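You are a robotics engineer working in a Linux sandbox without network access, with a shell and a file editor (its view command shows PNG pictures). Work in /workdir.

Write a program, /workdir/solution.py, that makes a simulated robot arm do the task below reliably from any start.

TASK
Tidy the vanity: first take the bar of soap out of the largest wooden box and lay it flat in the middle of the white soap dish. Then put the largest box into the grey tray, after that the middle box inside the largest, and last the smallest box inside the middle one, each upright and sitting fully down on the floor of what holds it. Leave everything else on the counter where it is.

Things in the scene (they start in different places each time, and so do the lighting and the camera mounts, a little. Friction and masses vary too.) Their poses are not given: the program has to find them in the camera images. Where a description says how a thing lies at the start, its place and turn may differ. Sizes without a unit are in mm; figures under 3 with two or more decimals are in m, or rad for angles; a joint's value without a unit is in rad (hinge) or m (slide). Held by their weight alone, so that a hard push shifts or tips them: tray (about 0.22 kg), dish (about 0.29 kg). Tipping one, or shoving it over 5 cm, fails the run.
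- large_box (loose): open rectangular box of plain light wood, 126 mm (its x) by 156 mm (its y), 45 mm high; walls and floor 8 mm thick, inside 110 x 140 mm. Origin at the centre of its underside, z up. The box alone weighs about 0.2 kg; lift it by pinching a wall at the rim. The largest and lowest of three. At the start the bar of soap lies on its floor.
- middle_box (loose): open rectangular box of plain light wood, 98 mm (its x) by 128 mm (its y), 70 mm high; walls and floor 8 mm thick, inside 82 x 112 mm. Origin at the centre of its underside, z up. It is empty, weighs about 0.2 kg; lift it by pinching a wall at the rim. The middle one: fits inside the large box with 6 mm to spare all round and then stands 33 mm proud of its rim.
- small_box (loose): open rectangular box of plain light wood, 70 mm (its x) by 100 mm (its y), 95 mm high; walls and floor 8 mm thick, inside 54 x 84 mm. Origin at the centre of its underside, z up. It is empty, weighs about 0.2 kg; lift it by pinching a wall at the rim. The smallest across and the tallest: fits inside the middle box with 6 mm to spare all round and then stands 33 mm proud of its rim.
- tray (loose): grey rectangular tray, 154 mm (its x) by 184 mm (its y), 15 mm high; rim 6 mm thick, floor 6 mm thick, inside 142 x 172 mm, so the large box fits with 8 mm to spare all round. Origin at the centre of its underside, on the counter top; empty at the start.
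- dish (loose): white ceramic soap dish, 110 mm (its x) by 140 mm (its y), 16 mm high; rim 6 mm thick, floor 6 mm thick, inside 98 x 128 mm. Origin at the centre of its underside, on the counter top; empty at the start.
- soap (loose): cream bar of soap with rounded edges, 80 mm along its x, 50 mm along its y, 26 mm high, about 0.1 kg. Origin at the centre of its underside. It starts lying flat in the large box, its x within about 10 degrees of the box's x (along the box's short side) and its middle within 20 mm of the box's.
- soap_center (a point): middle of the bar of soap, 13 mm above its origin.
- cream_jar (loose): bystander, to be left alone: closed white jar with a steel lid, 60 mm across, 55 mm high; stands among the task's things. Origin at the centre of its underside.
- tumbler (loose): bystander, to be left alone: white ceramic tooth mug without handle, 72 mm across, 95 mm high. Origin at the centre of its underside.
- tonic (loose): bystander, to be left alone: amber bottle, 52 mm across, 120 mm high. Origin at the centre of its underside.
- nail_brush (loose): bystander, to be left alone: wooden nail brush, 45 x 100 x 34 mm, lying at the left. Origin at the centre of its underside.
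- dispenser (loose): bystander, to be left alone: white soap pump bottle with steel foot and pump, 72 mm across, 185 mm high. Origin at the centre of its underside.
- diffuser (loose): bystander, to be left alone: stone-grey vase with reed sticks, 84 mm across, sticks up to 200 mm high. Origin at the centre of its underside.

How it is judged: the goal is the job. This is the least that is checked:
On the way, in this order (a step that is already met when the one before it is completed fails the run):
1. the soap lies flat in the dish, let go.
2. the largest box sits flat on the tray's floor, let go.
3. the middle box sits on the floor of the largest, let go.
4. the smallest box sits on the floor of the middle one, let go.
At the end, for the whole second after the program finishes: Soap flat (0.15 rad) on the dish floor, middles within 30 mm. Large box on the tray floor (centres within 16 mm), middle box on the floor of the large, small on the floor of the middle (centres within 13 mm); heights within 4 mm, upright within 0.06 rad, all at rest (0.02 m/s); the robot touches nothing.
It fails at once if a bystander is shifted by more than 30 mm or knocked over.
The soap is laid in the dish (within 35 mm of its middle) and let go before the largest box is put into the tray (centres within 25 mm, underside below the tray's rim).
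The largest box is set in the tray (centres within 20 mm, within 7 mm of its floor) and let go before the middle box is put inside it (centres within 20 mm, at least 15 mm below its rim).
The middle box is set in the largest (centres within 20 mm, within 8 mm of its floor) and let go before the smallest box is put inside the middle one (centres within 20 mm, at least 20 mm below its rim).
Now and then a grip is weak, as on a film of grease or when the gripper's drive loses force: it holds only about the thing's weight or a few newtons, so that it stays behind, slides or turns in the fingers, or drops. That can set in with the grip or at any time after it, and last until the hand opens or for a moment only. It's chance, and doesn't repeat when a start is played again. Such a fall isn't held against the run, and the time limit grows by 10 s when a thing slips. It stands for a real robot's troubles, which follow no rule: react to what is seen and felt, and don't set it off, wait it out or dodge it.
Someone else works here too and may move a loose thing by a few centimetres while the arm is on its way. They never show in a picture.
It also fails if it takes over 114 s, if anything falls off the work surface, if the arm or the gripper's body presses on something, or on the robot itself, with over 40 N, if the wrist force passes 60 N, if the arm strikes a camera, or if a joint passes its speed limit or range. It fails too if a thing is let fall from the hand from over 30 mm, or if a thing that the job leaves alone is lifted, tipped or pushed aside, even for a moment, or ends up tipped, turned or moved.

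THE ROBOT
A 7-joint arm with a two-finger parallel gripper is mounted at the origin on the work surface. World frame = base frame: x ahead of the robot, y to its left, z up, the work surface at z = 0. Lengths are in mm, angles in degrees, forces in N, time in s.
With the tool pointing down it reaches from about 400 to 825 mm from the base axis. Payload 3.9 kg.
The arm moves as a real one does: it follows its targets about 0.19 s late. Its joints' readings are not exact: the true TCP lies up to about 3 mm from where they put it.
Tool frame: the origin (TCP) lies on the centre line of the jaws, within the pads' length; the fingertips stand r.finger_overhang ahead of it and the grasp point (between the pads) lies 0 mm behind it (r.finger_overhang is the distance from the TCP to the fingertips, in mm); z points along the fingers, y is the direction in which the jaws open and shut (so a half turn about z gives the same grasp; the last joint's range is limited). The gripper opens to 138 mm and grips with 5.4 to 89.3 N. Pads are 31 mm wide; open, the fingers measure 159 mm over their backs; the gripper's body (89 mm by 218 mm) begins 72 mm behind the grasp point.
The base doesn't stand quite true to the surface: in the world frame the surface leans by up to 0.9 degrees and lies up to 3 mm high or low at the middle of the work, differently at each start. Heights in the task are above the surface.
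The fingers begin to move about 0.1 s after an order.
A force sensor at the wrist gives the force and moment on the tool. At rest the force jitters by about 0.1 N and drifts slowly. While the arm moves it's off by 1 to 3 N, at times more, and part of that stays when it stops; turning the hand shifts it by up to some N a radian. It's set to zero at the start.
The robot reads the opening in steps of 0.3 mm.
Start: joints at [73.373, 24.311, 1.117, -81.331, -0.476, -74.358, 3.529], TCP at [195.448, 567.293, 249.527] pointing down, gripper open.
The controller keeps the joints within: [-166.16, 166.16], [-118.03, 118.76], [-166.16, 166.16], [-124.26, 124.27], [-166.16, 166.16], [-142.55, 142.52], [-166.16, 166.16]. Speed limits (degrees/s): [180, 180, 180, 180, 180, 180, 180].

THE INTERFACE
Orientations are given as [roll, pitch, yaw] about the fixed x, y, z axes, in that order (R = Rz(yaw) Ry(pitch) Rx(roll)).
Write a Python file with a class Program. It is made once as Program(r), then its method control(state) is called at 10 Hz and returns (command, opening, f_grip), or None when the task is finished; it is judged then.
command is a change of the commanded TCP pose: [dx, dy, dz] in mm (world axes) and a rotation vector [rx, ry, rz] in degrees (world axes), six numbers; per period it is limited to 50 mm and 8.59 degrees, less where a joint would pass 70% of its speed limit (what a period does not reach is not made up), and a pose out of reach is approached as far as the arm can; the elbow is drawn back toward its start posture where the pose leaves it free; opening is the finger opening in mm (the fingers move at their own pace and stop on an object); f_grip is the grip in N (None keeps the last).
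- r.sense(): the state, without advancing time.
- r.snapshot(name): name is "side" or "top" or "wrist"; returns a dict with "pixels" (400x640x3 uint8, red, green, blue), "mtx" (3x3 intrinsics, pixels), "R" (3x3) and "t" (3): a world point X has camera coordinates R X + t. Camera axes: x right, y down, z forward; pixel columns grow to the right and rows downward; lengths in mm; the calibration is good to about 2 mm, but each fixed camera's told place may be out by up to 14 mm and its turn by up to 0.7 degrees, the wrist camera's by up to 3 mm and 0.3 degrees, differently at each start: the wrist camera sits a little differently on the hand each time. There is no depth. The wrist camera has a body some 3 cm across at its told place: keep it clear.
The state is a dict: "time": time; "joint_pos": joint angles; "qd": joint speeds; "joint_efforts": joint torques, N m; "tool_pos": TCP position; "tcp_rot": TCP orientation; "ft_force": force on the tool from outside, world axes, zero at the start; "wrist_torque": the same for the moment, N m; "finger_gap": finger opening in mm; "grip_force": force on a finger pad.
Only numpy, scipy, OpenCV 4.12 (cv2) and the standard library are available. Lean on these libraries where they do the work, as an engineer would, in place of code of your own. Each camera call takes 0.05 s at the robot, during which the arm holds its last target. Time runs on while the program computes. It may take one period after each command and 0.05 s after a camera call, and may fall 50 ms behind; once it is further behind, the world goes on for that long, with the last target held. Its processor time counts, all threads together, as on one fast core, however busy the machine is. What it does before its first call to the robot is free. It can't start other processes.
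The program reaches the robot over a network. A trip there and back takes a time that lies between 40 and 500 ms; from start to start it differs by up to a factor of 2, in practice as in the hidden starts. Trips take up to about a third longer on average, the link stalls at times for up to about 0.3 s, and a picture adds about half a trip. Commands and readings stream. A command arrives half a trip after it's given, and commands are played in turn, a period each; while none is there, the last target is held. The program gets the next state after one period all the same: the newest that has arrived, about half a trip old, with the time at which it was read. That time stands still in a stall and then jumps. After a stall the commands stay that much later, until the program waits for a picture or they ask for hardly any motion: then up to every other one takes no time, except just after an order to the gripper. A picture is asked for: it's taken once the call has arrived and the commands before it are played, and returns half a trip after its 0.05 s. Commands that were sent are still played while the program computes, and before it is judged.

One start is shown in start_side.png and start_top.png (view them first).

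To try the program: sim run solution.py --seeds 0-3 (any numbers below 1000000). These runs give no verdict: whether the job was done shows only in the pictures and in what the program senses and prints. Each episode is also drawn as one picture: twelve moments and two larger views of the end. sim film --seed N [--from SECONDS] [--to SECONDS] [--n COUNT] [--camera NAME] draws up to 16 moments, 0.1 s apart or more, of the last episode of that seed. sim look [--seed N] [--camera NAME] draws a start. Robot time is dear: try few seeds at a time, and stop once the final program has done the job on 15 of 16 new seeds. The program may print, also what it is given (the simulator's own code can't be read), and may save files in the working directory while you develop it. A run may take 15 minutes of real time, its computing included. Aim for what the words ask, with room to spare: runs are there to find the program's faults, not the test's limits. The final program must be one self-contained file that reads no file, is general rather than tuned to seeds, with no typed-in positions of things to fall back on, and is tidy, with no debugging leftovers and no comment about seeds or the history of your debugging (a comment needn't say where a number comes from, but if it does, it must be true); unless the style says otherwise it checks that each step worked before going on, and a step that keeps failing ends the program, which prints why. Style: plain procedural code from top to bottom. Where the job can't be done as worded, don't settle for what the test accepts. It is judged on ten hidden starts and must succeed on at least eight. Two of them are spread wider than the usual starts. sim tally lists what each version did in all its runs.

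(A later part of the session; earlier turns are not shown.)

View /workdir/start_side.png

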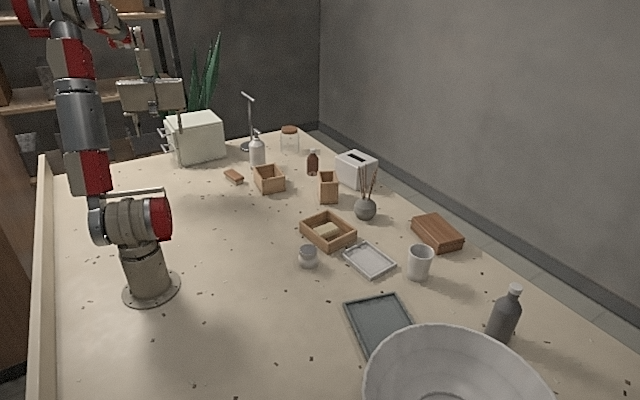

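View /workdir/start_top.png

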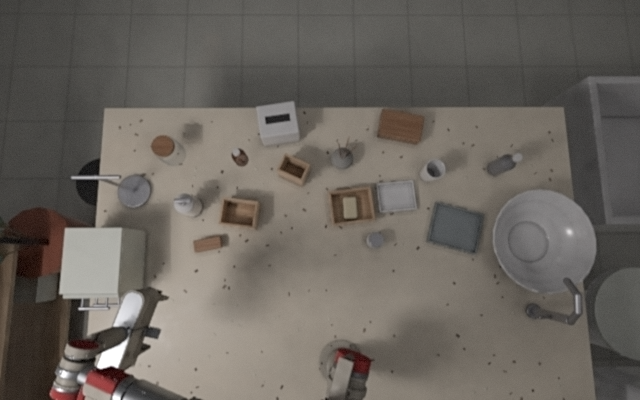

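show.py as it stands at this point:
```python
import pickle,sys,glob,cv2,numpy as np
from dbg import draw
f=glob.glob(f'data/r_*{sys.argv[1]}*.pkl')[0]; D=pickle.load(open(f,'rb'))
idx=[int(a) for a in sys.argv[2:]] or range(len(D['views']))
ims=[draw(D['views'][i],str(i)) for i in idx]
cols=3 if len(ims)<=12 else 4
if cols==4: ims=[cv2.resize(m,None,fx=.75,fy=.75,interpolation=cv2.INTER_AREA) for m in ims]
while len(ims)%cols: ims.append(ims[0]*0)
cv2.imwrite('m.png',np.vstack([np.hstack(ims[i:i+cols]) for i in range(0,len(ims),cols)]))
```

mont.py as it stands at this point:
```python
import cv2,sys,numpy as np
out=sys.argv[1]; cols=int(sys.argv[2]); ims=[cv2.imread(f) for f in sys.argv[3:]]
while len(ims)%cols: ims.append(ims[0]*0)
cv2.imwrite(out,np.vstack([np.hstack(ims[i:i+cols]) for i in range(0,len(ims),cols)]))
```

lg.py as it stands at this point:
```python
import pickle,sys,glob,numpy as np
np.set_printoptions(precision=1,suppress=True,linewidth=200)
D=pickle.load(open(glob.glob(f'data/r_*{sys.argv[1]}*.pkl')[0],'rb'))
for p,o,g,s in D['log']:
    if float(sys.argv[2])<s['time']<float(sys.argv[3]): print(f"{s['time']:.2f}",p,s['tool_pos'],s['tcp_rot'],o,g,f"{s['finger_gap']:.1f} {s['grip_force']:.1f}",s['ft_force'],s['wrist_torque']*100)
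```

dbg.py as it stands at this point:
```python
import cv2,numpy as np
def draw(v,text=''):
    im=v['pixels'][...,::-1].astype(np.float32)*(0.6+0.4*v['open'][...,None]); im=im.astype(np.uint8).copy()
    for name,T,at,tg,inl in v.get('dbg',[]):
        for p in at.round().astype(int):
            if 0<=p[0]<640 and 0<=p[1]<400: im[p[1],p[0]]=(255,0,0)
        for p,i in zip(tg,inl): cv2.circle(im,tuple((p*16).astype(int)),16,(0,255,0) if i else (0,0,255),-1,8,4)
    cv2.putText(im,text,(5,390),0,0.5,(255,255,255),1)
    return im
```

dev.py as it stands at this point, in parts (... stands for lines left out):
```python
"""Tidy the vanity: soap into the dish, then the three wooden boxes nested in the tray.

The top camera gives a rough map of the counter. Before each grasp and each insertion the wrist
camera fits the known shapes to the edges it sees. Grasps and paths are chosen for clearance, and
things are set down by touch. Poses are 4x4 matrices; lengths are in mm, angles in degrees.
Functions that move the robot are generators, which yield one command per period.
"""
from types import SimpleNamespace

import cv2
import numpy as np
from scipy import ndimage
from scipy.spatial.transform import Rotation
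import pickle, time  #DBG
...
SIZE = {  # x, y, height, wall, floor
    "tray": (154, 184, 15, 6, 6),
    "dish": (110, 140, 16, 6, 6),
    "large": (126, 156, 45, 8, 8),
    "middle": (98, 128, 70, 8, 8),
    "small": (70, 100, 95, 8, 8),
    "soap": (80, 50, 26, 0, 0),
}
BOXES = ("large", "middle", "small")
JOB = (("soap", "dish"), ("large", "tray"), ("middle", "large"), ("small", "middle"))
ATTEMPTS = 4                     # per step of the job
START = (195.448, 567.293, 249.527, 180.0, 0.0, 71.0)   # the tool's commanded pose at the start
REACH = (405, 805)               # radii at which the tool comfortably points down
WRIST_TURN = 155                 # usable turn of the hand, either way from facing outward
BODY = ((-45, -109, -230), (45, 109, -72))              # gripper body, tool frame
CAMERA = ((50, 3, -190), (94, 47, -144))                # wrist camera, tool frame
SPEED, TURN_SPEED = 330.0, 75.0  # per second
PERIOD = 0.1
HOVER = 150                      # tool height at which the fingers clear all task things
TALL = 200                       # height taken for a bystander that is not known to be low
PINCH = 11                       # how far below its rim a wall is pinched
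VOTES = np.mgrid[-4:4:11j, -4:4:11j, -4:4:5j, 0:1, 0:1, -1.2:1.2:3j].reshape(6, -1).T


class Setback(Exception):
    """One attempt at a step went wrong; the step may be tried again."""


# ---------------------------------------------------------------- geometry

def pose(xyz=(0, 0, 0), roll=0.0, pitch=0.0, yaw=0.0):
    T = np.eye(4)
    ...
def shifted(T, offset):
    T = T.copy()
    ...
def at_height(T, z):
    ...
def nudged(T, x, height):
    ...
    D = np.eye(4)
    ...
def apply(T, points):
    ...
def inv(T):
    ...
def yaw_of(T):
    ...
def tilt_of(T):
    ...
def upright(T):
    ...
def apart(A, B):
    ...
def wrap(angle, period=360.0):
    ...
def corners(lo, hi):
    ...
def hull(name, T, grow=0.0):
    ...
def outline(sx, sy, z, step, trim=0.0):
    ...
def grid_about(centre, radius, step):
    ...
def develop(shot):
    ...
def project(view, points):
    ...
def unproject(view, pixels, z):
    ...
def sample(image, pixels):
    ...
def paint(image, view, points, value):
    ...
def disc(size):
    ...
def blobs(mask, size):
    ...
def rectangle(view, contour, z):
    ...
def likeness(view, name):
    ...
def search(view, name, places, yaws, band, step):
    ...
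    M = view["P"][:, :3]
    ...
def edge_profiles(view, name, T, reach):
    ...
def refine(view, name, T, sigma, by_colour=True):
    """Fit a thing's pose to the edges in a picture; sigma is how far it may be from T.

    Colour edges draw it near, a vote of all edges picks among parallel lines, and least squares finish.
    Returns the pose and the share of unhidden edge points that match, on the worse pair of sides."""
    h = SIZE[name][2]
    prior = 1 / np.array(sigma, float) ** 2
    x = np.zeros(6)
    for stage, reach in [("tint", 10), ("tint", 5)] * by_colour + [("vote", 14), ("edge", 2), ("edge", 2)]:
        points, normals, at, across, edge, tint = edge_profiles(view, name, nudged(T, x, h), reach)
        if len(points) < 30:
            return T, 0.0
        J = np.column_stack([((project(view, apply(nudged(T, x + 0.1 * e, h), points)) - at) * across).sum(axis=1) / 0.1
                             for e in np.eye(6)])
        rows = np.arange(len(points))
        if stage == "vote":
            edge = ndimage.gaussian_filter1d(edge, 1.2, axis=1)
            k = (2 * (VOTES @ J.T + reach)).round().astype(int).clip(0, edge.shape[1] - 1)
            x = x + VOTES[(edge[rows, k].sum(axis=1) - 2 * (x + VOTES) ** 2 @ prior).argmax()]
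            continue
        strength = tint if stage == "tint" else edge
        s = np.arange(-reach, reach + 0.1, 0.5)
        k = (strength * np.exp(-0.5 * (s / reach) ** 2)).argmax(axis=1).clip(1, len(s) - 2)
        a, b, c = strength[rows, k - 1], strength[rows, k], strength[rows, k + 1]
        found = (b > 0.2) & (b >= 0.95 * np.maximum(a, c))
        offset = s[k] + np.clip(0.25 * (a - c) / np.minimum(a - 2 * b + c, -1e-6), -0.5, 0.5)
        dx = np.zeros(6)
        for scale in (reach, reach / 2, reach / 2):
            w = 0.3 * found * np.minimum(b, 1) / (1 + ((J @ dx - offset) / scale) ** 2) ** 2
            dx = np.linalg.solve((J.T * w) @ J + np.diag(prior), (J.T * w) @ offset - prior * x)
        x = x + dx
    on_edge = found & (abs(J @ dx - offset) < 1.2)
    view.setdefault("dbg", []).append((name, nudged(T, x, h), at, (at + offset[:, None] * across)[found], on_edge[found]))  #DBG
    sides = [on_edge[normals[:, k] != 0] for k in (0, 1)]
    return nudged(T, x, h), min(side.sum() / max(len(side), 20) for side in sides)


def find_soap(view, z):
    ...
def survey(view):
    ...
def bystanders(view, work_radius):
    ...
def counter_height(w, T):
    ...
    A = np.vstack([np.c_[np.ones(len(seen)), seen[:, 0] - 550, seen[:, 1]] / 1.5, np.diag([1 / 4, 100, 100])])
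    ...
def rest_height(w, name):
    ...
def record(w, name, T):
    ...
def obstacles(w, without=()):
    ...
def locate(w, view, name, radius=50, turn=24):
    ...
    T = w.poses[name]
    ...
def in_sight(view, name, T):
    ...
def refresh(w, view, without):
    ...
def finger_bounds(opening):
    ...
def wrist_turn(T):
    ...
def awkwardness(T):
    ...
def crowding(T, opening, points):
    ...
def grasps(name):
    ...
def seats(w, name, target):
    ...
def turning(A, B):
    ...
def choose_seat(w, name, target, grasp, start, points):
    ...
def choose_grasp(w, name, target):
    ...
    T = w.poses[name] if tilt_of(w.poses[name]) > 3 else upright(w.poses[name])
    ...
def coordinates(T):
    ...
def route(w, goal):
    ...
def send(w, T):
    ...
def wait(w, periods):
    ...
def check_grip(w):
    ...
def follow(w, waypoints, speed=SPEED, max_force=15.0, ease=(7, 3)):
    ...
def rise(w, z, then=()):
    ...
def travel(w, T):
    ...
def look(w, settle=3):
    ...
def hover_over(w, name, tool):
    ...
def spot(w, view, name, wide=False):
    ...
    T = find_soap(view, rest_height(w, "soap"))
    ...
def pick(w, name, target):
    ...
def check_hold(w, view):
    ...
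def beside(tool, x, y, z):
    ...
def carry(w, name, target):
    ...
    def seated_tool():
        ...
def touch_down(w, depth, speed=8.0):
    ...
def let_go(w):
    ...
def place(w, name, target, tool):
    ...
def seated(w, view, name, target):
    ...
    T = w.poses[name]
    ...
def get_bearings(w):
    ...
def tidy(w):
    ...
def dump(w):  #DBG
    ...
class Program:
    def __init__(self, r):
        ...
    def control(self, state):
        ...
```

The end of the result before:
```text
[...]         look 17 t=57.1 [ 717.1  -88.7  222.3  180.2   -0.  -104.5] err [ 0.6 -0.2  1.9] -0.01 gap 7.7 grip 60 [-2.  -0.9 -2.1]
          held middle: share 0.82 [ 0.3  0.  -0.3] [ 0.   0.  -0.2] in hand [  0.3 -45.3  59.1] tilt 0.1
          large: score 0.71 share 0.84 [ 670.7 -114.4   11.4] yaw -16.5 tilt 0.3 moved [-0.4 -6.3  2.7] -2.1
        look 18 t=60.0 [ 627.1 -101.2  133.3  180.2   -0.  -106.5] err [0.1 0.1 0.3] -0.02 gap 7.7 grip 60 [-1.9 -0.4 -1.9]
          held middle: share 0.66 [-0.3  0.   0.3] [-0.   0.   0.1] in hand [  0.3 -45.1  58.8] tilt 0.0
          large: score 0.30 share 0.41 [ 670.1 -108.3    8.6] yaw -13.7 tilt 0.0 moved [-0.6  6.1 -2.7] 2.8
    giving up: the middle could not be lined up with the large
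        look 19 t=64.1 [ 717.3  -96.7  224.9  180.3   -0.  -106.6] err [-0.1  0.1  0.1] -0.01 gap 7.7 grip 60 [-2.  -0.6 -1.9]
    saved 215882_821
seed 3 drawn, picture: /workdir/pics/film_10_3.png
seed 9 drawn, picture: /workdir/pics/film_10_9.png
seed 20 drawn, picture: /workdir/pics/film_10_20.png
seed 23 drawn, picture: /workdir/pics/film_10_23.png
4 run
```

```bash
cd /workdir; python3 show.py 215875 13 14 15 16; cp m.png m2.png; python3 show.py 215882 14 15 16 17 18; python3 mont.py m3.png 1 m2.png m.png; echo A; python3 lg.py 215875 45 55.5 | awk 'NR%2'; echo B; python3 lg.py 215903 17 21.5; echo C; python3 lg.py 215877 44 46.8; echo D;  python3 lg.py 215882 7.8 10.5
```

View /workdir/m3.png

```text
A
45.29 [435.9  94.7 129.7] [434.5  95.8 127.6] [180.    0.  -99.7] 0 60 7.7 59.9 [-0.2 -0.5 -2.1] [-0.8  8.6 -0.1]
45.48 [446.7  86.3 130.4] [434.4  95.7 129. ] [180.   -0.  -99.6] 0 60 7.7 59.9 [-0.4 -0.1 -2.5] [-0.5 10.  -0.6]
45.66 [472.   66.6 132.2] [434.5  95.7 129.3] [180.   -0.  -99.6] 0 60 7.7 59.9 [-0.6 -0.1 -2.5] [-0.8 10.6 -0.4]
45.88 [511.7  35.5 134.9] [437.1  94.8 131.9] [-180.    -0.   -99.5] 0 60 7.7 59.9 [-0.7 -0.5 -2. ] [ 0.8 11.1 -0.8]
46.08 [559.8  -2.1 138.2] [452.9  83.7 133. ] [-179.9   -0.1  -99.8] 0 60 7.7 59.9 [-2.2  1.2 -3.1] [-2.  16.1 -0.5]
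46.27 [599.5 -33.1 140.9] [480.6  61.2 133.8] [ 179.9   -0.1 -101.1] 0 60 7.7 59.9 [-2.6 -0.2 -2.3] [ 3.3 17.1  0.2]
46.45 [624.7 -52.8 142.7] [516.6  33.4 136.1] [ 179.9   -0.1 -102.5] 0 60 7.7 59.9 [-1.7 -0.2 -2.7] [ 3.3 11.  -0. ]
46.61 [635.5 -61.3 143.4] [553.2   2.7 138.7] [ 179.9   -0.2 -104.1] 0 60 7.7 59.9 [-0.6 -0.5 -2.5] [-1.   8.4  0.9]
46.88 [636.8 -62.2 143.5] [601.9 -44.1 141.7] [-179.9   -0.2 -107.1] 0 60 7.7 59.9 [-0.4 -0.8 -1.4] [-8.9  9.3 -0.4]
47.04 [636.8 -62.2 143.5] [621.9 -58.  142.8] [-180.    -0.  -107.8] 0 60 7.7 59.9 [ 0.4 -0.7 -2.1] [-2.2  4.8 -0.8]
47.85 [634.6 -61.5 143.5] [636.9 -60.3 143.4] [ 179.6   -0.  -106.9] 0 60 7.7 59.9 [-0.3 -0.7 -2.4] [-1.7  8.4  0.2]
48.01 [626.6 -59.1 143.3] [637.  -59.6 143.4] [ 179.6   -0.  -106.8] 0 60 7.7 59.9 [-0.5 -0.4 -2.7] [-0.6  8.6  0.2]
48.22 [615.1 -55.5 142.1] [637.1 -59.1 143.4] [ 179.6   -0.  -106.8] 0 60 7.7 59.9 [-0.3  0.1 -2.4] [4.1 6.7 0.2]
48.45 [603.9 -52.  140.7] [635.4 -61.7 141.8] [ 179.7   -0.2 -107.2] 0 60 7.7 59.9 [ 0.1  0.6 -3.3] [-0.7  0.3  0.2]
48.62 [597.  -49.9 139.3] [626.2 -61.2 141.5] [ 179.7   -0.4 -107.5] 0 60 7.7 59.9 [-1.1 -0.8 -2.1] [-1.3  9.5  0.1]
48.83 [595.5 -49.4 138.5] [614.9 -57.6 141.5] [ 179.8   -0.6 -107.7] 0 60 7.7 59.9 [ 0.5 -0.5 -2.4] [-1.5  8.1 -0.2]
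49.05 [595.5 -49.4 138.5] [603.6 -51.1 140.7] [-180.    -1.  -107.7] 0 60 7.7 59.9 [-0.2 -0.2 -3.2] [2.4 9.7 0. ]
49.74 [595.5 -49.4 138.4] [595.1 -51.9 138.7] [-179.9   -1.4 -108. ] 0 22 7.7 59.9 [-0.2 -0.7 -2.3] [1.  8.1 0.5]
49.95 [595.4 -49.5 136.5] [595.4 -50.3 138.6] [-179.9   -1.3 -107.9] 0 22 7.7 59.9 [ 0.  -0.6 -2.7] [3.8 9.  0.6]
50.13 [595.2 -49.6 129.7] [595.6 -49.4 138.6] [-179.9   -1.3 -107.8] 0 22 8.0 22.0 [-0.4 -0.5 -2.5] [3.4 8.2 0.3]
50.33 [595.2 -49.6 118.9] [596.1 -48.9 138.4] [-179.8   -1.2 -107.8] 0 22 8.0 22.0 [-0.5 -0.3 -2.4] [3.4 7.7 0.4]
50.53 [595.2 -49.6 107.4] [596.  -48.7 136.7] [-179.7   -1.2 -107.7] 0 22 8.0 22.0 [-0.4 -0.6 -2.5] [3.5 8.3 0.5]
50.74 [595.2 -49.6  96.6] [596.2 -49.1 133. ] [-179.5   -1.1 -107.7] 0 22 8.0 22.0 [-0.8 -0.6 -1.5] [ 0.8 10.2 -0.1]
50.92 [595.2 -49.6  90.8] [595.6 -49.3 122.1] [-179.7   -1.2 -107.6] 0 22 8.0 22.0 [-1.  -0.1 -2.3] [ 2.9  9.9 -0. ]
51.09 [595.2 -49.6  89.3] [595.3 -49.6 110.6] [-179.8   -1.2 -107.7] 0 22 8.0 22.0 [-0.4 -0.5 -1.8] [2.4 8.5 0.6]
51.33 [595.2 -49.6  87.7] [595.1 -49.6  97.3] [-179.9   -1.3 -107.7] 0 22 8.0 22.0 [-0.4 -0.7 -2.4] [3.2 8.5 0.1]
51.54 [595.2 -49.6  86.1] [595.2 -49.6  91.5] [-179.9   -1.3 -107.7] 0 22 8.0 22.0 [-0.5 -0.2 -2.9] [ 3.7  8.9 -0.6]
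51.68 [595.2 -49.6  84.5] [595.3 -49.6  89.9] [-179.9   -1.3 -107.7] 0 22 8.0 22.0 [-0.5 -0.7 -2.6] [2.9 8.5 0.3]
51.92 [595.2 -49.6  82.9] [595.2 -49.6  87.9] [-179.9   -1.3 -107.7] 0 22 8.0 22.0 [-0.1 -0.5 -2.3] [2.6 8.4 0.7]
52.12 [595.2 -49.6  81.3] [595.2 -49.6  86.2] [-179.9   -1.3 -107.7] 0 22 8.0 22.0 [-0.6 -0.2 -2.6] [3.  8.2 0.6]
52.33 [595.2 -49.6  79.7] [595.2 -49.6  84.5] [-179.9   -1.3 -107.7] 0 22 8.0 22.0 [-0.5 -0.1 -2.5] [ 3.   8.2 -0.2]
52.52 [595.2 -49.6  78.1] [595.2 -49.6  83. ] [-179.9   -1.3 -107.7] 0 22 8.0 22.0 [-0.6  0.3 -2.2] [2.8 8.8 0.5]
52.75 [595.2 -49.6  76.5] [595.2 -49.6  81.2] [-179.9   -1.3 -107.7] 0 22 8.0 22.0 [-0.4 -0.5 -1.9] [2.4 7.8 0.2]
52.89 [595.2 -49.6  75.1] [595.2 -49.6  80. ] [-179.9   -1.3 -107.7] 0 22 8.0 22.0 [-0.5 -0.7 -2.2] [3.  8.2 0.4]
53.11 [595.2 -49.6  75.1] [595.2 -49.6  78.3] [-179.9   -1.3 -107.7] 0 22 8.0 22.0 [-0.6 -0.3 -2.4] [3.1 7.1 0.2]
53.32 [595.2 -49.6  75.1] [595.2 -49.6  76.6] [-179.9   -1.3 -107.7] 0 22 8.0 22.0 [-0.4 -0.1 -2.3] [ 3.1  8.4 -0.1]
53.54 [595.2 -49.6  75.1] [595.2 -49.6  75.3] [-179.9   -1.3 -107.7] 0 22 8.0 22.0 [-0.5 -0.4 -2.6] [ 3.3  8.3 -0.5]
53.73 [595.2 -49.6  75.1] [595.2 -49.6  75.2] [-179.9   -1.3 -107.7] 0 22 8.0 22.0 [-0.5 -0.4 -2.5] [ 3.3  9.4 -0.1]
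53.92 [595.2 -49.6  75.1] [595.2 -49.6  75.1] [-179.9   -1.3 -107.7] 0 22 8.0 22.0 [-0.5 -0.4 -2.7] [ 3.   8.2 -0.5]
54.12 [595.2 -49.6  75.1] [595.2 -49.6  75. ] [-179.9   -1.3 -107.7] 0 22 8.0 22.0 [-0.5 -0.3 -2.4] [3.  7.6 0.2]
54.28 [595.2 -49.6  75.1] [595.1 -49.6  75. ] [-179.9   -1.3 -107.7] 0 22 8.0 22.0 [-0.4 -0.5 -2.4] [2.4 8.6 0.9]
54.54 [595.2 -49.6  75.1] [595.1 -49.6  74.9] [-179.9   -1.3 -107.7] 0 22 8.0 22.0 [-0.5 -0.4 -2.5] [2.7 8.6 0.1]
54.75 [595.2 -49.6  75.1] [595.1 -49.6  74.9] [-179.9   -1.3 -107.7] 0 22 8.0 22.0 [-0.4 -0.3 -2.4] [2.8 8.1 0.4]
B
17.09 [686.3 -93.5  24.9] [686.2 -93.5  30.2] [-180.    -0.   -87.7] 0 15 49.9 15.0 [-1.6 -0.4 -1.7] [-3.3  5.6  2. ]
17.19 [686.3 -93.5  24.1] [686.3 -93.5  28.8] [-180.    -0.   -87.7] 0 15 49.9 15.0 [-1.8  0.2 -1.2] [-2.5  5.9  1.6]
17.30 [686.3 -93.5  23.3] [686.3 -93.5  27.8] [-180.    -0.   -87.7] 0 15 49.9 15.0 [-1.5 -0.5 -1.4] [-3.2  5.4  1.4]
17.40 [686.3 -93.5  22.5] [686.3 -93.6  26.9] [-180.    -0.   -87.7] 0 15 49.9 15.0 [-1.5  0.  -1.2] [-2.6  5.9  1.1]
17.48 [686.3 -93.5  21.7] [686.3 -93.5  26.4] [-180.    -0.   -87.7] 0 15 49.9 15.0 [-1.7  0.1 -0.8] [-2.   4.8  1.7]
17.61 [686.3 -93.5  20.9] [686.3 -93.5  25.4] [-180.    -0.   -87.7] 0 15 49.9 15.0 [-1.5 -0.1 -0.9] [-2.5  5.2  1.7]
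17.63 [686.3 -93.5  20.1] [686.3 -93.5  25.2] [-180.    -0.   -87.7] 0 15 49.9 15.0 [-1.4 -0.1 -1. ] [-2.6  4.7  1.9]
17.80 [686.3 -93.5  19.3] [686.3 -93.5  23.9] [-180.    -0.   -87.7] 0 15 49.9 15.0 [-1.7  0.3 -0.5] [-2.5  5.3  1.5]
17.91 [686.3 -93.5  18.5] [686.4 -93.6  23.6] [-180.    -0.   -87.7] 0 15 49.9 15.0 [-2.4  0.3  1.8] [ 0.2 20.7  2. ]
18.00 [686.3 -93.5  17.7] [686.4 -93.7  22.7] [-180.    -0.   -87.7] 0 15 49.9 15.0 [-1.8  0.2  1.6] [-1.4 18.6  1.4]
18.03 [686.3 -93.5  16.9] [686.5 -93.7  22.4] [-180.    -0.   -87.7] 0 15 49.9 15.0 [-1.9  0.1  1.7] [-1.9 17.9  1.9]
18.21 [686.3 -93.5  16.1] [686.5 -93.7  20.8] [-180.    -0.   -87.7] 0 15 49.9 15.0 [-2.1  0.1  1.6] [-4.1 14.8  2.7]
18.31 [686.3 -93.5  15.3] [686.4 -93.6  19.9] [-180.    -0.   -87.7] 0 15 49.9 15.0 [-1.9  0.4  1.6] [-5.1 13.8  1.7]
18.39 [686.3 -93.5  14.5] [686.4 -93.6  19.2] [-180.    -0.   -87.7] 0 15 49.9 15.0 [-1.7  0.1  1.4] [-4.8 13.   1.4]
18.51 [686.3 -93.5  13.7] [686.4 -93.5  18.2] [-180.    -0.   -87.7] 0 15 49.9 15.0 [-1.9  0.2  1.2] [-4.4 12.1  1.8]
18.58 [686.3 -93.5  13.1] [686.4 -93.5  17.6] [-180.    -0.   -87.7] 0 15 49.9 15.0 [-1.4  0.3  1.5] [-4.6 10.7  2.1]
18.71 [686.3 -93.5  13.1] [686.4 -93.5  16.6] [-180.    -0.   -87.7] 0 15 49.9 15.1 [-1.3  0.1  1.2] [-3.6  9.8  1.4]
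18.73 [686.3 -93.5  16.5] [686.4 -93.5  16.5] [-180.    -0.   -87.7] 0 15 49.9 16.2 [-1.6  0.3  2.5] [-3.4 23.4  0.6]
18.89 [686.3 -93.5  16.5] [686.8 -93.7  16.4] [-179.9   -0.   -87.9] 62 15 49.9 18.2 [-2.   0.9  7.4] [-1.7 43.2  0.7]
18.99 [686.3 -93.5  16.5] [687.2 -94.   16.5] [-179.9   -0.1  -88. ] 62 15 49.9 19.3 [-2.5  0.7  9.8] [-2.4 52.5  0.5]
19.11 [686.3 -93.5  16.5] [687.6 -94.3  16.4] [-179.8   -0.1  -88. ] 62 15 49.9 18.8 [-2.2  0.4 11.6] [-4.4 58.8 -0.5]
19.21 [686.3 -93.5  16.5] [687.8 -94.3  16.5] [-179.8   -0.1  -88. ] 62 15 49.9 18.4 [-2.4  0.4 12.1] [-4.3 61.3 -0.3]
19.31 [686.3 -93.5  16.5] [688.2 -94.3  16.4] [-179.8   -0.1  -88. ] 62 15 50.9 7.1 [-0.5  0.6 13.2] [ 1.  22.3  1.7]
19.41 [686.3 -93.5  16.9] [691.8 -93.9  16.8] [-179.2   -0.2  -87.7] 62 15 60.5 6.6 [ 2.3  0.  12.8] [-16.8 -25.    3.1]
19.50 [686.3 -93.5  18. ] [691.4 -93.7  16.8] [-179.3   -0.2  -87.5] 62 15 61.8 6.4 [ 0.6 -0.4 12.9] [-22.8   4.9   0.5]
19.59 [686.3 -93.5  19.8] [691.5 -93.8  16.8] [-179.3   -0.2  -87.6] 62 15 62.1 6.7 [ 0.7 -0.2 13.2] [-15.8   2.1  -0. ]
19.69 [686.3 -93.5  22.2] [691.5 -93.8  16.8] [-179.3   -0.2  -87.6] 62 15 62.1 6.9 [ 0.5  0.  13.6] [-15.1   8.6   0.8]
19.74 [686.3 -93.5  25.9] [691.5 -93.8  16.8] [-179.3   -0.2  -87.7] 62 15 62.1 6.9 [ 0.5 -0.1 13.9] [-15.8  11.3   0.4]
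19.84 [686.3 -93.5  31.6] [691.6 -93.8  16.7] [-179.3   -0.2  -87.7] 62 15 62.1 7.1 [ 0.3  0.1 14. ] [-16.4  17.2   0.4]
19.99 [686.3 -93.5  39.6] [691.6 -93.8  16.8] [-179.3   -0.2  -87.7] 62 15 62.1 7.0 [ 0.6 -0.1 13.8] [-17.6   3.6   1.8]
20.05 [686.3 -93.5  50.8] [691.5 -93.8  16.7] [-179.3   -0.2  -87.7] 62 15 62.1 6.8 [ 1.4 -0.  13.2] [-19.7 -10.6   2.1]
20.14 [686.3 -93.5  65.3] [691.3 -93.7  16.7] [-179.4   -0.2  -87.5] 62 15 62.1 6.3 [ 2.4  0.1 12.3] [-21.4 -26.6   2.1]
20.29 [686.3 -93.5  82.2] [687.6 -93.   16.6] [-179.9   -0.1  -87.4] 62 15 62.1 0.9 [-0.   0.1  1.3] [ -6.9 -16.3   2.7]
20.40 [686.3 -93.5 100. ] [682.2 -92.7  19.2] [179.3   0.1 -87.5] 62 15 62.1 0.0 [-1.9  1.2 -1. ] [-1.7  6.3  2.3]
20.51 [686.2 -91.7 116.8] [679.8 -93.3  28.1] [179.    0.1 -87.7] 62 15 62.1 0.0 [-1.6 -1.3 -1.5] [-5.2 10.3  0.7]
20.59 [686.  -85.6 131.6] [682.  -93.1  38.4] [179.4   0.1 -87.7] 62 15 62.1 0.0 [-1.5  1.4 -1.1] [-3.4  3.6  2.3]
20.68 [685.6 -77.3 142.4] [684.  -93.1  50.5] [179.7   0.1 -87.7] 62 15 62.1 0.0 [-0.6  0.6  0.4] [-3.8  2.7  1.5]
20.76 [685.4 -70.8 148.2] [685.  -93.3  63.8] [179.8   0.  -87.7] 62 15 62.1 0.0 [-1.6 -0.4  0.1] [-1.8  4.5  1. ]
20.86 [685.3 -68.5 150. ] [685.8 -93.4  80.8] [179.9   0.  -87.7] 62 15 62.1 0.0 [-1.2  0.9 -0.2] [-2.7  4.4  1.7]
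20.95 [685.3 -68.5 150. ] [686.  -93.2  96.6] [180.   -0.  -87.7] 62 15 62.1 0.0 [-1.  -1.1 -0.4] [-5.1  4.7  2. ]
21.05 [685.3 -68.5 150. ] [685.8 -92.  113.1] [180.   -0.  -87.8] 62 15 62.1 0.0 [-1.6 -1.3  1. ] [-7.2  5.   1.5]
C
44.09 [544.   -3.4  60.8] [544.6  -3.2  89.1] [-180.    -0.   -73.2] 28 22 28.2 0.0 [ 1.  -1.1 -1. ] [-2.3  3.9  2.3]
44.19 [544.   -3.4  60.2] [544.4  -3.7  81.7] [-180.    -0.   -73.3] 28 22 28.2 0.0 [ 0.7 -0.9 -2.1] [-3.7  2.8  4. ]
44.28 [544.   -3.4  60.2] [544.3  -4.   75.8] [-180.    -0.   -73.3] 28 22 28.2 0.0 [ 0.2 -1.  -2.3] [-2.3  3.4  3.7]
44.41 [544.   -3.4  60.2] [544.1  -4.3  69.1] [-180.    -0.   -73.3] 28 22 28.2 0.0 [ 1.  -1.7 -1.6] [-3.7  3.   2.9]
44.50 [544.   -3.4  60.2] [544.1  -4.1  65.4] [-180.    -0.   -73.3] 0 60 28.2 0.0 [ 0.7 -2.1 -1.9] [-3.1  4.   3. ]
44.59 [544.   -3.4  60.2] [544.1  -3.9  62.9] [-180.    -0.   -73.3] 0 60 28.2 0.0 [ 0.7 -1.1 -1.8] [-2.8  3.9  1.8]
44.70 [544.   -3.4  60.2] [544.1  -3.6  61.2] [-180.    -0.   -73.2] 0 60 28.2 0.0 [ 0.7 -1.  -1.7] [-3.7  4.2  2.1]
44.81 [544.   -3.4  60.2] [544.1  -3.4  60.5] [-180.    -0.   -73.2] 0 60 28.2 0.0 [ 0.5 -1.3 -1.4] [-2.6  4.   3.2]
44.90 [544.   -3.4  60.2] [544.1  -3.4  60.4] [-180.    -0.   -73.2] 0 60 26.9 0.0 [ 0.6 -1.3 -1.5] [-3.1  3.2  3. ]
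45.00 [544.   -3.4  60.5] [543.7  -3.4  60.3] [179.9   0.  -73.2] 0 60 8.0 15.2 [-1.  -1.2  1.1] [  5.3 -18.8   3.2]
45.06 [544.   -3.4  61.6] [544.3  -3.4  60.6] [-180.    -0.   -73.1] 0 60 7.7 60.0 [-0.1 -1.7  0.7] [ 4.2 -1.3  3.4]
45.17 [544.   -3.4  63.4] [544.4  -3.4  60.5] [-179.9   -0.   -73.1] 0 60 7.7 45.0 [ 1.  -1.2  0.3] [ -0.2 -21.    2.8]
45.30 [544.   -3.4  65.9] [544.2  -3.3  60.1] [-180.    -0.   -73.2] 0 60 8.0 9.4 [ 0.9 -1.3 -0.4] [  0.  -13.    2.6]
45.41 [544.   -3.4  69.6] [544.1  -3.3  60.1] [-180.    -0.   -73.2] 0 60 8.0 9.4 [ 1.2 -1.6 -0.5] [  0.6 -17.1   3.5]
45.50 [544.   -3.4  75.2] [544.1  -3.3  60.1] [-180.    -0.   -73.2] 0 60 8.0 9.4 [ 1.4 -1.3 -0.9] [  1.1 -17.8   2.9]
45.59 [544.   -3.4  83.3] [544.   -3.3  60.1] [-180.    -0.   -73.2] 0 60 8.0 9.4 [ 1.5 -1.2 -1.3] [  1.4 -22.5   2.4]
45.71 [544.   -3.4  94.5] [542.3  -3.4  60.1] [179.8   0.1 -73.2] 0 60 8.0 9.4 [ 0.8 -1.  -1.4] [  2.3 -21.3   2.7]
45.80 [544.   -3.4 109. ] [540.7  -3.5  60.2] [179.5   0.1 -73.2] 0 60 8.0 9.4 [ 1.8 -0.4 -1.6] [  2.4 -25.3   1.6]
45.90 [544.   -3.4 122.9] [538.9  -3.6  62.7] [179.3   0.2 -73.2] 0 60 8.0 9.4 [ 0.4 -0.9 -3.2] [-1.6 -0.3  3.6]
46.01 [544.   -3.4 131.8] [539.9  -3.6  69.3] [179.4   0.1 -73.2] 0 60 8.0 9.4 [ 1.3 -1.1 -2.6] [-3.6  8.1  3. ]
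46.11 [544.   -3.4 134.8] [541.8  -3.5  78. ] [179.7   0.1 -73.2] 0 60 8.0 9.4 [ 1.3 -1.2 -2.1] [-4.2  4.   3.6]
46.68 [544.   -3.4 134.8] [544.   -3.  133.2] [-180.     0.   -73.2] 0 60 0.3 0.0 [ 0.2 -1.1 -1.8] [-2.1  3.1  2.4]
D
7.85 [497.1 317.5  28.3] [497.2 317.5  28.6] [-180.   -0.   -5.] 0 40 67.8 0.0 [-0.5 -1.   0.2] [-1.1 -1.7  0.6]
7.97 [497.1 317.5  28.3] [497.1 317.5  28.3] [180.  -0.  -5.] 0 40 57.0 0.0 [-0.4 -0.9  0.1] [ 0.  -1.4  2. ]
8.07 [497.1 317.5  28.7] [497.1 317.4  28.2] [180.   0.  -5.] 0 40 49.9 40.0 [-0.6 -0.9  1.9] [-4.3  1.2  0.6]
8.16 [497.1 317.5  29.7] [497.1 317.4  28.2] [180.   0.  -5.] 0 40 49.9 40.0 [-0.9 -0.9  3.1] [1.8 2.  1. ]
8.28 [497.1 317.5  31.5] [497.1 317.4  27.8] [180.    0.   -5.1] 0 40 49.9 20.3 [-0.2 -0.9  2. ] [-2.8 -4.2 -0.4]
8.38 [497.1 317.5  33.7] [497.1 317.4  27.6] [180.   0.  -5.] 0 40 49.9 20.0 [-0.2 -1.   1.9] [-3.3 -2.7  0.3]
8.43 [497.1 317.5  37. ] [497.1 317.4  27.5] [180.   0.  -5.] 0 40 49.9 20.0 [-0.2 -1.   2.1] [-2.6 -3.1 -0.5]
8.57 [497.1 317.5  42.1] [497.  317.4  27.3] [180.   0.  -5.] 0 40 49.9 20.0 [ 0.  -0.8  2. ] [-1.5 -5.7 -0.7]
8.68 [497.1 317.5  49.3] [497.  317.4  27.2] [179.9   0.1  -5. ] 0 40 49.9 20.0 [ 0.1 -0.5  2. ] [-0.4 -5.8  0.5]
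8.77 [497.1 317.5  59.3] [497.  317.4  27.1] [179.9   0.1  -5. ] 0 40 49.9 20.0 [-0.2 -0.7  2.2] [-2.3 -2.4 -0.3]
8.88 [497.1 317.5  72.4] [496.5 317.1  27.2] [179.9   0.1  -5. ] 0 40 49.9 20.0 [-0.1 -1.  -1.2] [ 0.8 -5.2  0.9]
8.97 [497.1 317.5  88.3] [495.4 316.4  28.6] [179.8   0.3  -5. ] 0 40 49.9 20.0 [-0.1 -1.5 -1.3] [-2.  -0.8  1.3]
9.08 [497.1 317.5 105.4] [495.5 316.3  32.1] [179.8   0.2  -5. ] 0 40 49.9 20.0 [ 0.3 -1.2 -0.9] [-0.7 -4.3  2.3]
9.15 [497.1 317.5 122.4] [494.7 315.8  34.6] [179.8   0.3  -5. ] 0 40 49.9 20.0 [-0.1 -0.8 -1.7] [-3.4 -1.5  3. ]
9.24 [497.1 317.5 136.6] [493.4 314.8  38.9] [179.7   0.4  -5. ] 0 40 49.9 20.0 [-0.1 -1.2 -2. ] [-3.6  0.3  1.4]
9.34 [497.1 317.5 145.2] [493.1 314.7  46.5] [179.6   0.5  -5. ] 0 40 49.9 20.0 [-0.4 -1.5 -1.4] [-4.2  0.8  2.8]
9.44 [497.1 317.5 148. ] [495.1 316.1  56.9] [179.8   0.2  -5. ] 0 40 49.9 20.0 [ 0.5 -1.3 -1.7] [-2.  -1.7  1.3]
10.16 [497.8 316.1 148. ] [497.1 317.5 145.7] [-180.   -0.   -5.] 0 40 49.9 20.0 [ 0.2 -0.8 -1. ] [-1.7 -0.8  0.5]
10.27 [499.8 312.  148. ] [496.9 317.4 146.9] [180.   0.  -5.] 0 40 49.9 20.0 [ 0.  -1.  -0.7] [-2.2 -1.6  0.2]
10.39 [503.6 303.6 148. ] [496.9 317.4 147.4] [180.   0.  -5.] 0 40 49.9 20.0 [ 0.  -0.9 -1.1] [-2.  -1.7  0.1]
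10.47 [509.2 291.  148. ] [496.9 317.4 147.6] [180.   0.  -5.] 0 40 49.9 20.0 [-0.  -0.8 -0.9] [-2.  -1.6 -0.3]
```

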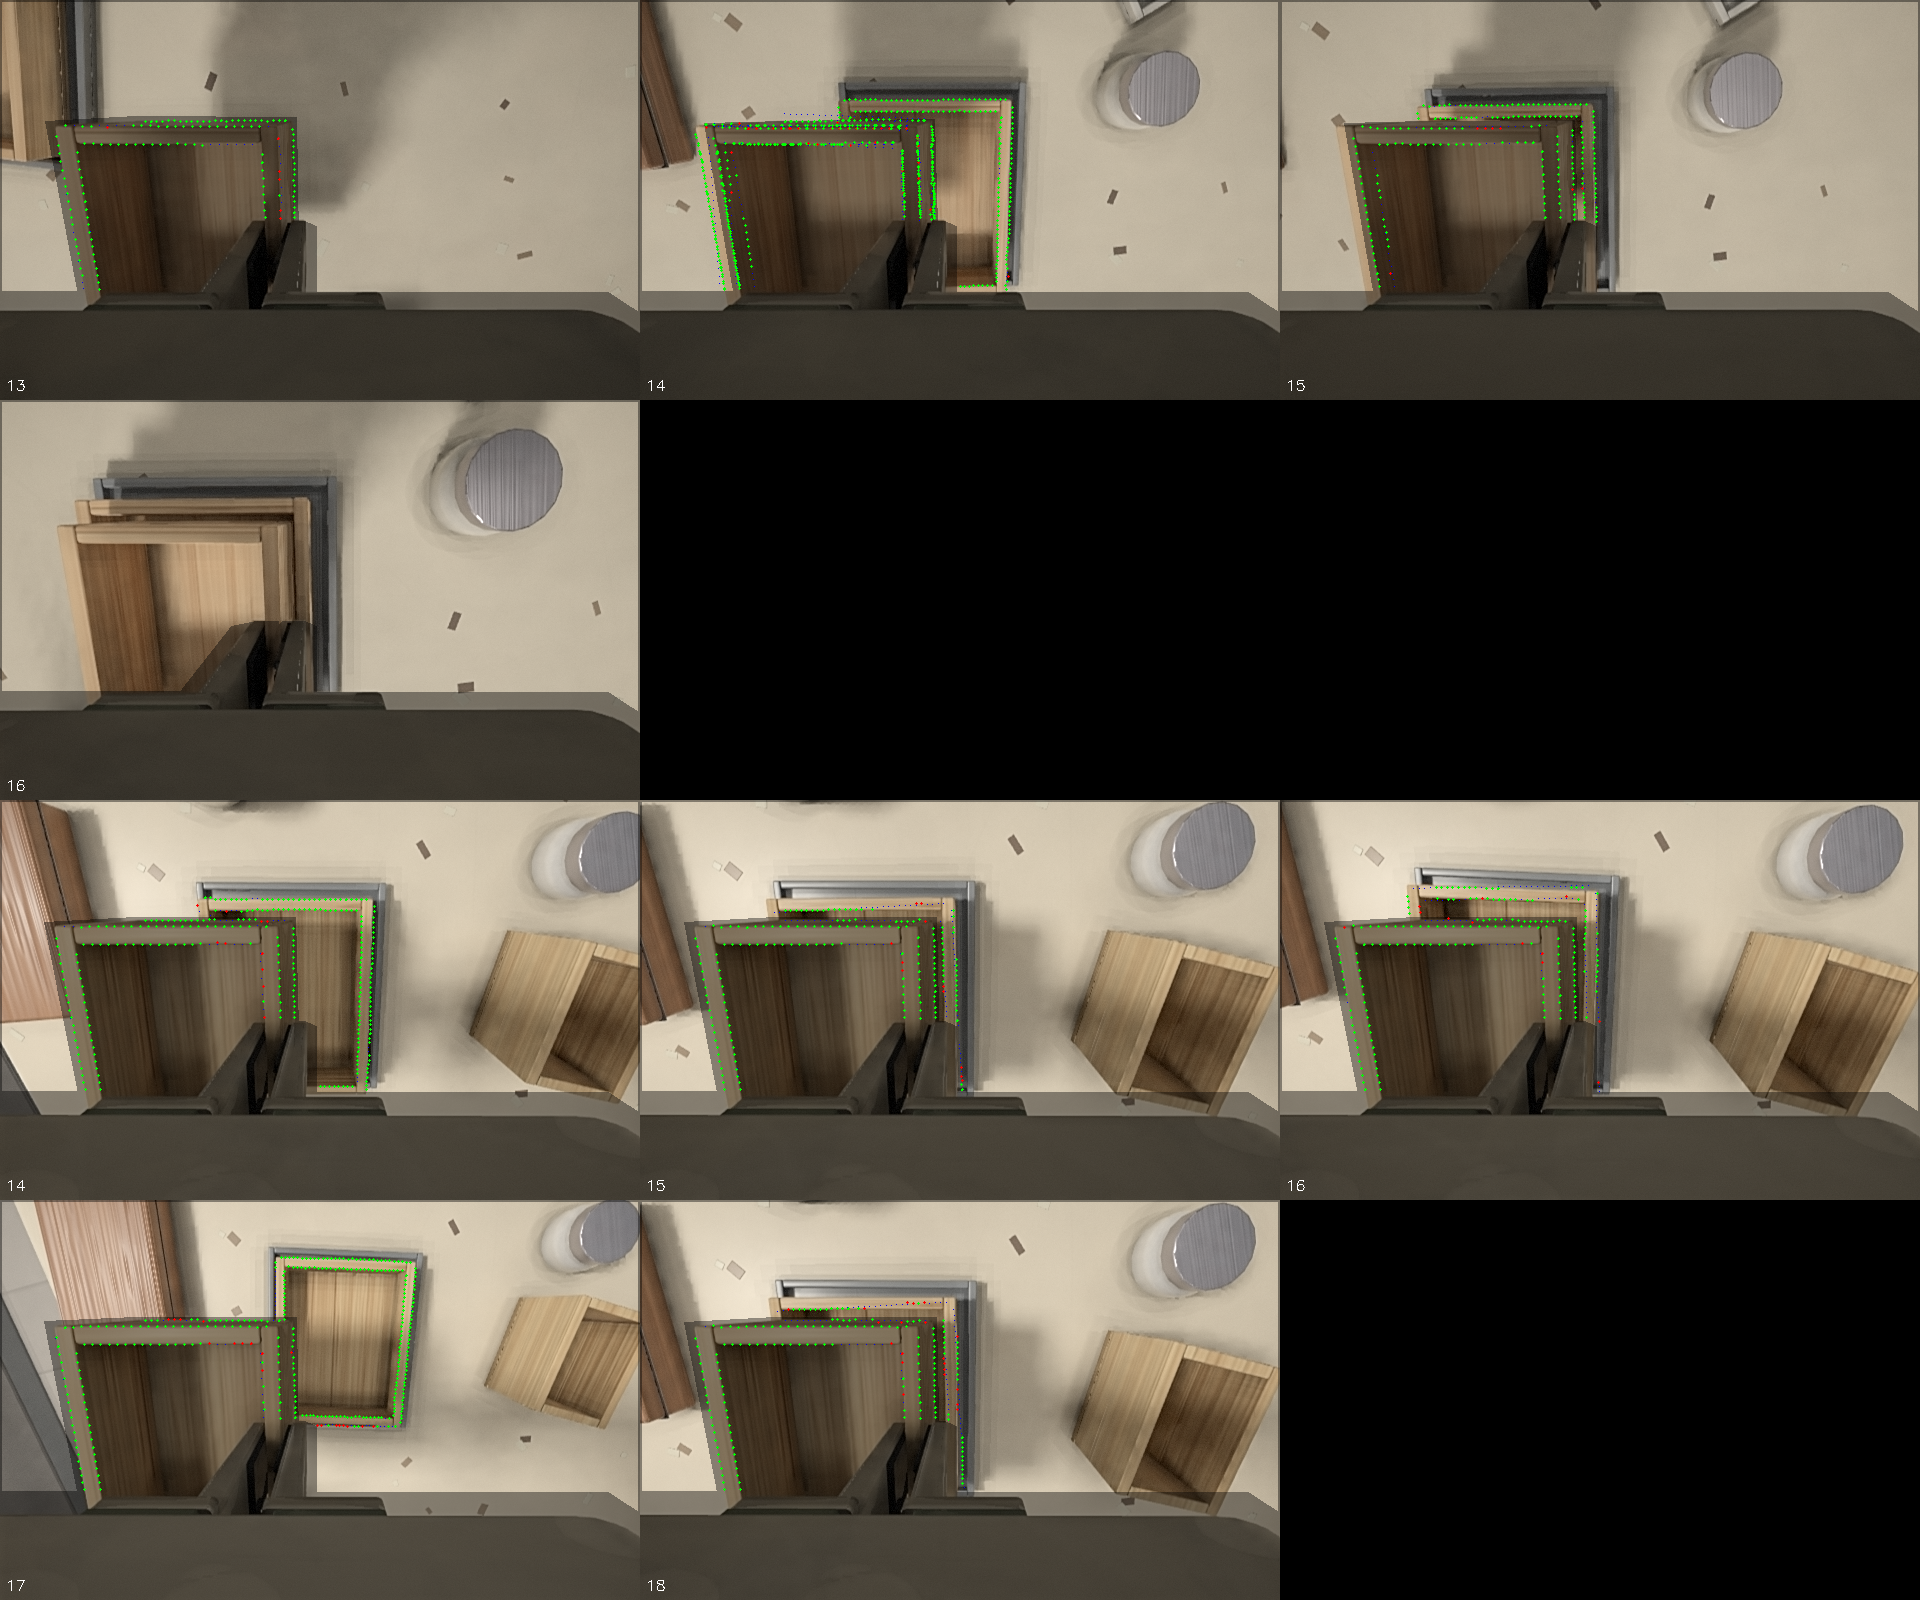

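```bash
cd /workdir; python3 - <<'E'
s=open('dev.py').read()
def rep(a,b):
    global s
    assert s.count(a)>=1,a
    s=s.replace(a,b)
rep("            return T, 0.0\n","            return Fit(T, 0.0, 0.0)\n")
rep("    return nudged(T, x, h), min(side.sum() / max(len(side), 20) for side in sides)","    return Fit(nudged(T, x, h), min(side.sum() / max(len(side), 20) for side in sides),\n               (b * on_edge).sum() / (len(b) + 20))")
rep("from types import","from collections import namedtuple\nfrom types import")
rep("class Setback","Fit = namedtuple(\"Fit\", \"pose share strength\")\n\n\nclass Setback")
open('dev.py','w').write(s)
E
cat > rp.py <<'E'
from dev import *
import pickle,glob,sys
from dbg import draw
def load(tag): return pickle.load(open(glob.glob(f'data/r_*{tag}*.pkl')[0],'rb'))
def view(D,i,held=False):
    V=D['views'][i]; v=develop(V['shot'])
    for k in D['counter']: v[k]-=D['counter'][k]
    v['open']=V['open'].astype(np.float32); v['tool']=V['tool']; v['dbg']=[]
    if held:
        v['open']=develop(V['shot'])['open']; tool=v['tool']; gap=8
        paint(v["open"], v, apply(tool, corners((-40, -115, -120), (15, 115, -65))), 0)
        for side in (-1, 1):
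            tip = corners((-13, side * (gap / 2 - 3), 13), (13, side * (gap / 2 + 9), 13))
            root = corners((-18, side * (gap / 2 - 3), -70), (18, side * (gap / 2 + 16), -10))
            paint(v["open"], v, apply(tool, np.vstack([tip, root])), 0)
    return v
def show(f,ref): 
    D=inv(ref)@f.pose; return f"{f.share:.2f} {f.strength:.2f} {D[:3,3]} {Rotation.from_matrix(D[:3,:3]).as_rotvec(degrees=True)}"
if __name__=='__main__':
  ims=[]
  D=load('215875'); ih=inv(D['views'][13]['tool'])@D['views'][13]['dbg'][0][1]
  for i in (13,14,15,16):
    v=view(D,i,True); e=v['tool']@ih
    print(i,show(refine(v,'middle',e,(4,4,3,.15,.15,1)),e))
    if i==14: ims.append(draw(v))
    print('  nocol',show(refine(v,'middle',e,(2,2,2,.15,.15,1),False),e))
    for sl,tu in ((0,0),(10,0),(4,-10),(4,10)): print('   ',show(refine(v,'middle',v['tool']@pose((0,0,sl),pitch=tu)@ih,(4,4,6,4,4,2)),e))
  D=load('215882'); e=D['views'][15]['poses']['large']
  for i in (14,15,16,18):
    v=view(D,i)
    print(i,show(refine(v,'large',e,(6,6,3,.7,.7,4)),e))
    print('  nocol',show(refine(v,'large',e,(3,3,2,.5,.5,1),False),e))
    print('  wrong',show(refine(v,'large',D['views'][i]['dbg'][-1][1],(3,3,2,.5,.5,1),False),e))
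  v=view(D,15); ims.append(cv2.applyColorMap(np.clip(60+v['warm']*350,0,255).astype(np.uint8),cv2.COLORMAP_TURBO))
  v=view(load('215875'),14); ims.append(cv2.applyColorMap(np.clip(60+v['warm']*350,0,255).astype(np.uint8),cv2.COLORMAP_TURBO))
  cv2.imwrite('m.png',np.hstack(ims))
E
python3 rp.py
```

View /workdir/m.png

```text
13 0.82 0.80 [0.  0.  0.1] [ 0.1  0.  -0.1]
  nocol 0.78 0.77 [-0.1  0.1 -0.2] [0.1 0.  0.1]
    0.74 0.80 [-0.1  0.5 -0.1] [0.5 0.6 0. ]
    0.78 0.70 [  0.4   1.9 -11.9] [0.8 1.  0.7]
    0.57 0.62 [ 0.2 11.6 -1.1] [9.7 0.8 0.7]
    0.82 0.83 [-0.2  0.2 -0.3] [0.2 0.4 0.2]
14 0.54 0.61 [ 0.7  0.2 -1.3] [0. 0. 0.]
  nocol 0.77 0.66 [ 0.1 -0.1 -0.6] [ 0.  -0.   0.1]
    0.76 0.70 [ 0.3  0.2 -0.6] [ 0.3 -0.2  0.1]
    0.87 0.63 [  1.2   2.5 -13. ] [1.2 0.5 0.8]
    0.58 0.55 [ 0.4 10.2  0.4] [8.6 0.4 0.6]
    0.37 0.54 [ 2.  -1.8 -2.9] [-1.9 -0.1 -1.4]
15 0.77 0.67 [ 0.2 -0.1 -0.6] [-0. -0.  0.]
  nocol 0.76 0.66 [ 0.1 -0.1 -0.6] [-0. -0.  0.]
    0.74 0.70 [ 0.2  0.4 -0.4] [ 0.4 -0.1  0.1]
    0.72 0.58 [  4.5   2.1 -15.8] [ 0.4 -1.4  0.3]
    0.60 0.54 [ 0.3 10.   0.5] [8.4 0.4 0.6]
    0.46 0.58 [ 2.1 -3.7 -3.3] [-3.3  0.1 -2.3]
16 0.74 0.66 [ 0.3 -4.1 -0.8] [ 0.   0.  -0.3]
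  nocol 0.59 0.65 [ 0.2  0.1 -0.7] [ 0.1 -0.  -0.1]
    0.63 0.67 [-0.3  1.9 -0.2] [1.8 0.4 0.8]
    0.74 0.61 [  1.1  -3.2 -13.5] [0.3 0.8 0.1]
    0.65 0.54 [-0.8  4.8 -6. ] [ 8.6 -1.4  0.7]
    0.54 0.73 [  0.1 -11.    0.6] [ 0.7 -1.2  0.1]
14 0.90 1.31 [ 0.1 -0.2  0.6] [-0.2 -0.   0.1]
  nocol 0.90 1.31 [0.  0.  0.3] [-0.1 -0.   0.1]
  wrong 0.90 1.31 [0.  0.  0.3] [-0.1 -0.   0.1]
15 0.51 0.81 [-0.3  0.1 -0.4] [ 0.  -0.   0.1]
  nocol 0.51 0.79 [-0.4  0.1 -0.2] [ 0.  -0.   0.1]
  wrong 0.56 0.79 [-0.5  7.1 -1.4] [-0.  -0.1  1.5]
16 0.70 1.01 [ 0.  -0.   1.5] [-0.1 -0.1  0.3]
  nocol 0.75 1.03 [0.1 0.1 1.3] [-0.1 -0.1  0.2]
  wrong 0.73 1.09 [0.1 0.1 0.5] [-0.1 -0.2  0.6]
18 0.68 0.94 [-0.1 -0.4  1.2] [-0.1 -0.   0.5]
  nocol 0.67 0.98 [0.3 0.1 0.8] [-0.1 -0.   0. ]
  wrong 0.56 0.74 [-0.5  6.7 -1.5] [-0.  -0.1  1.7]
```

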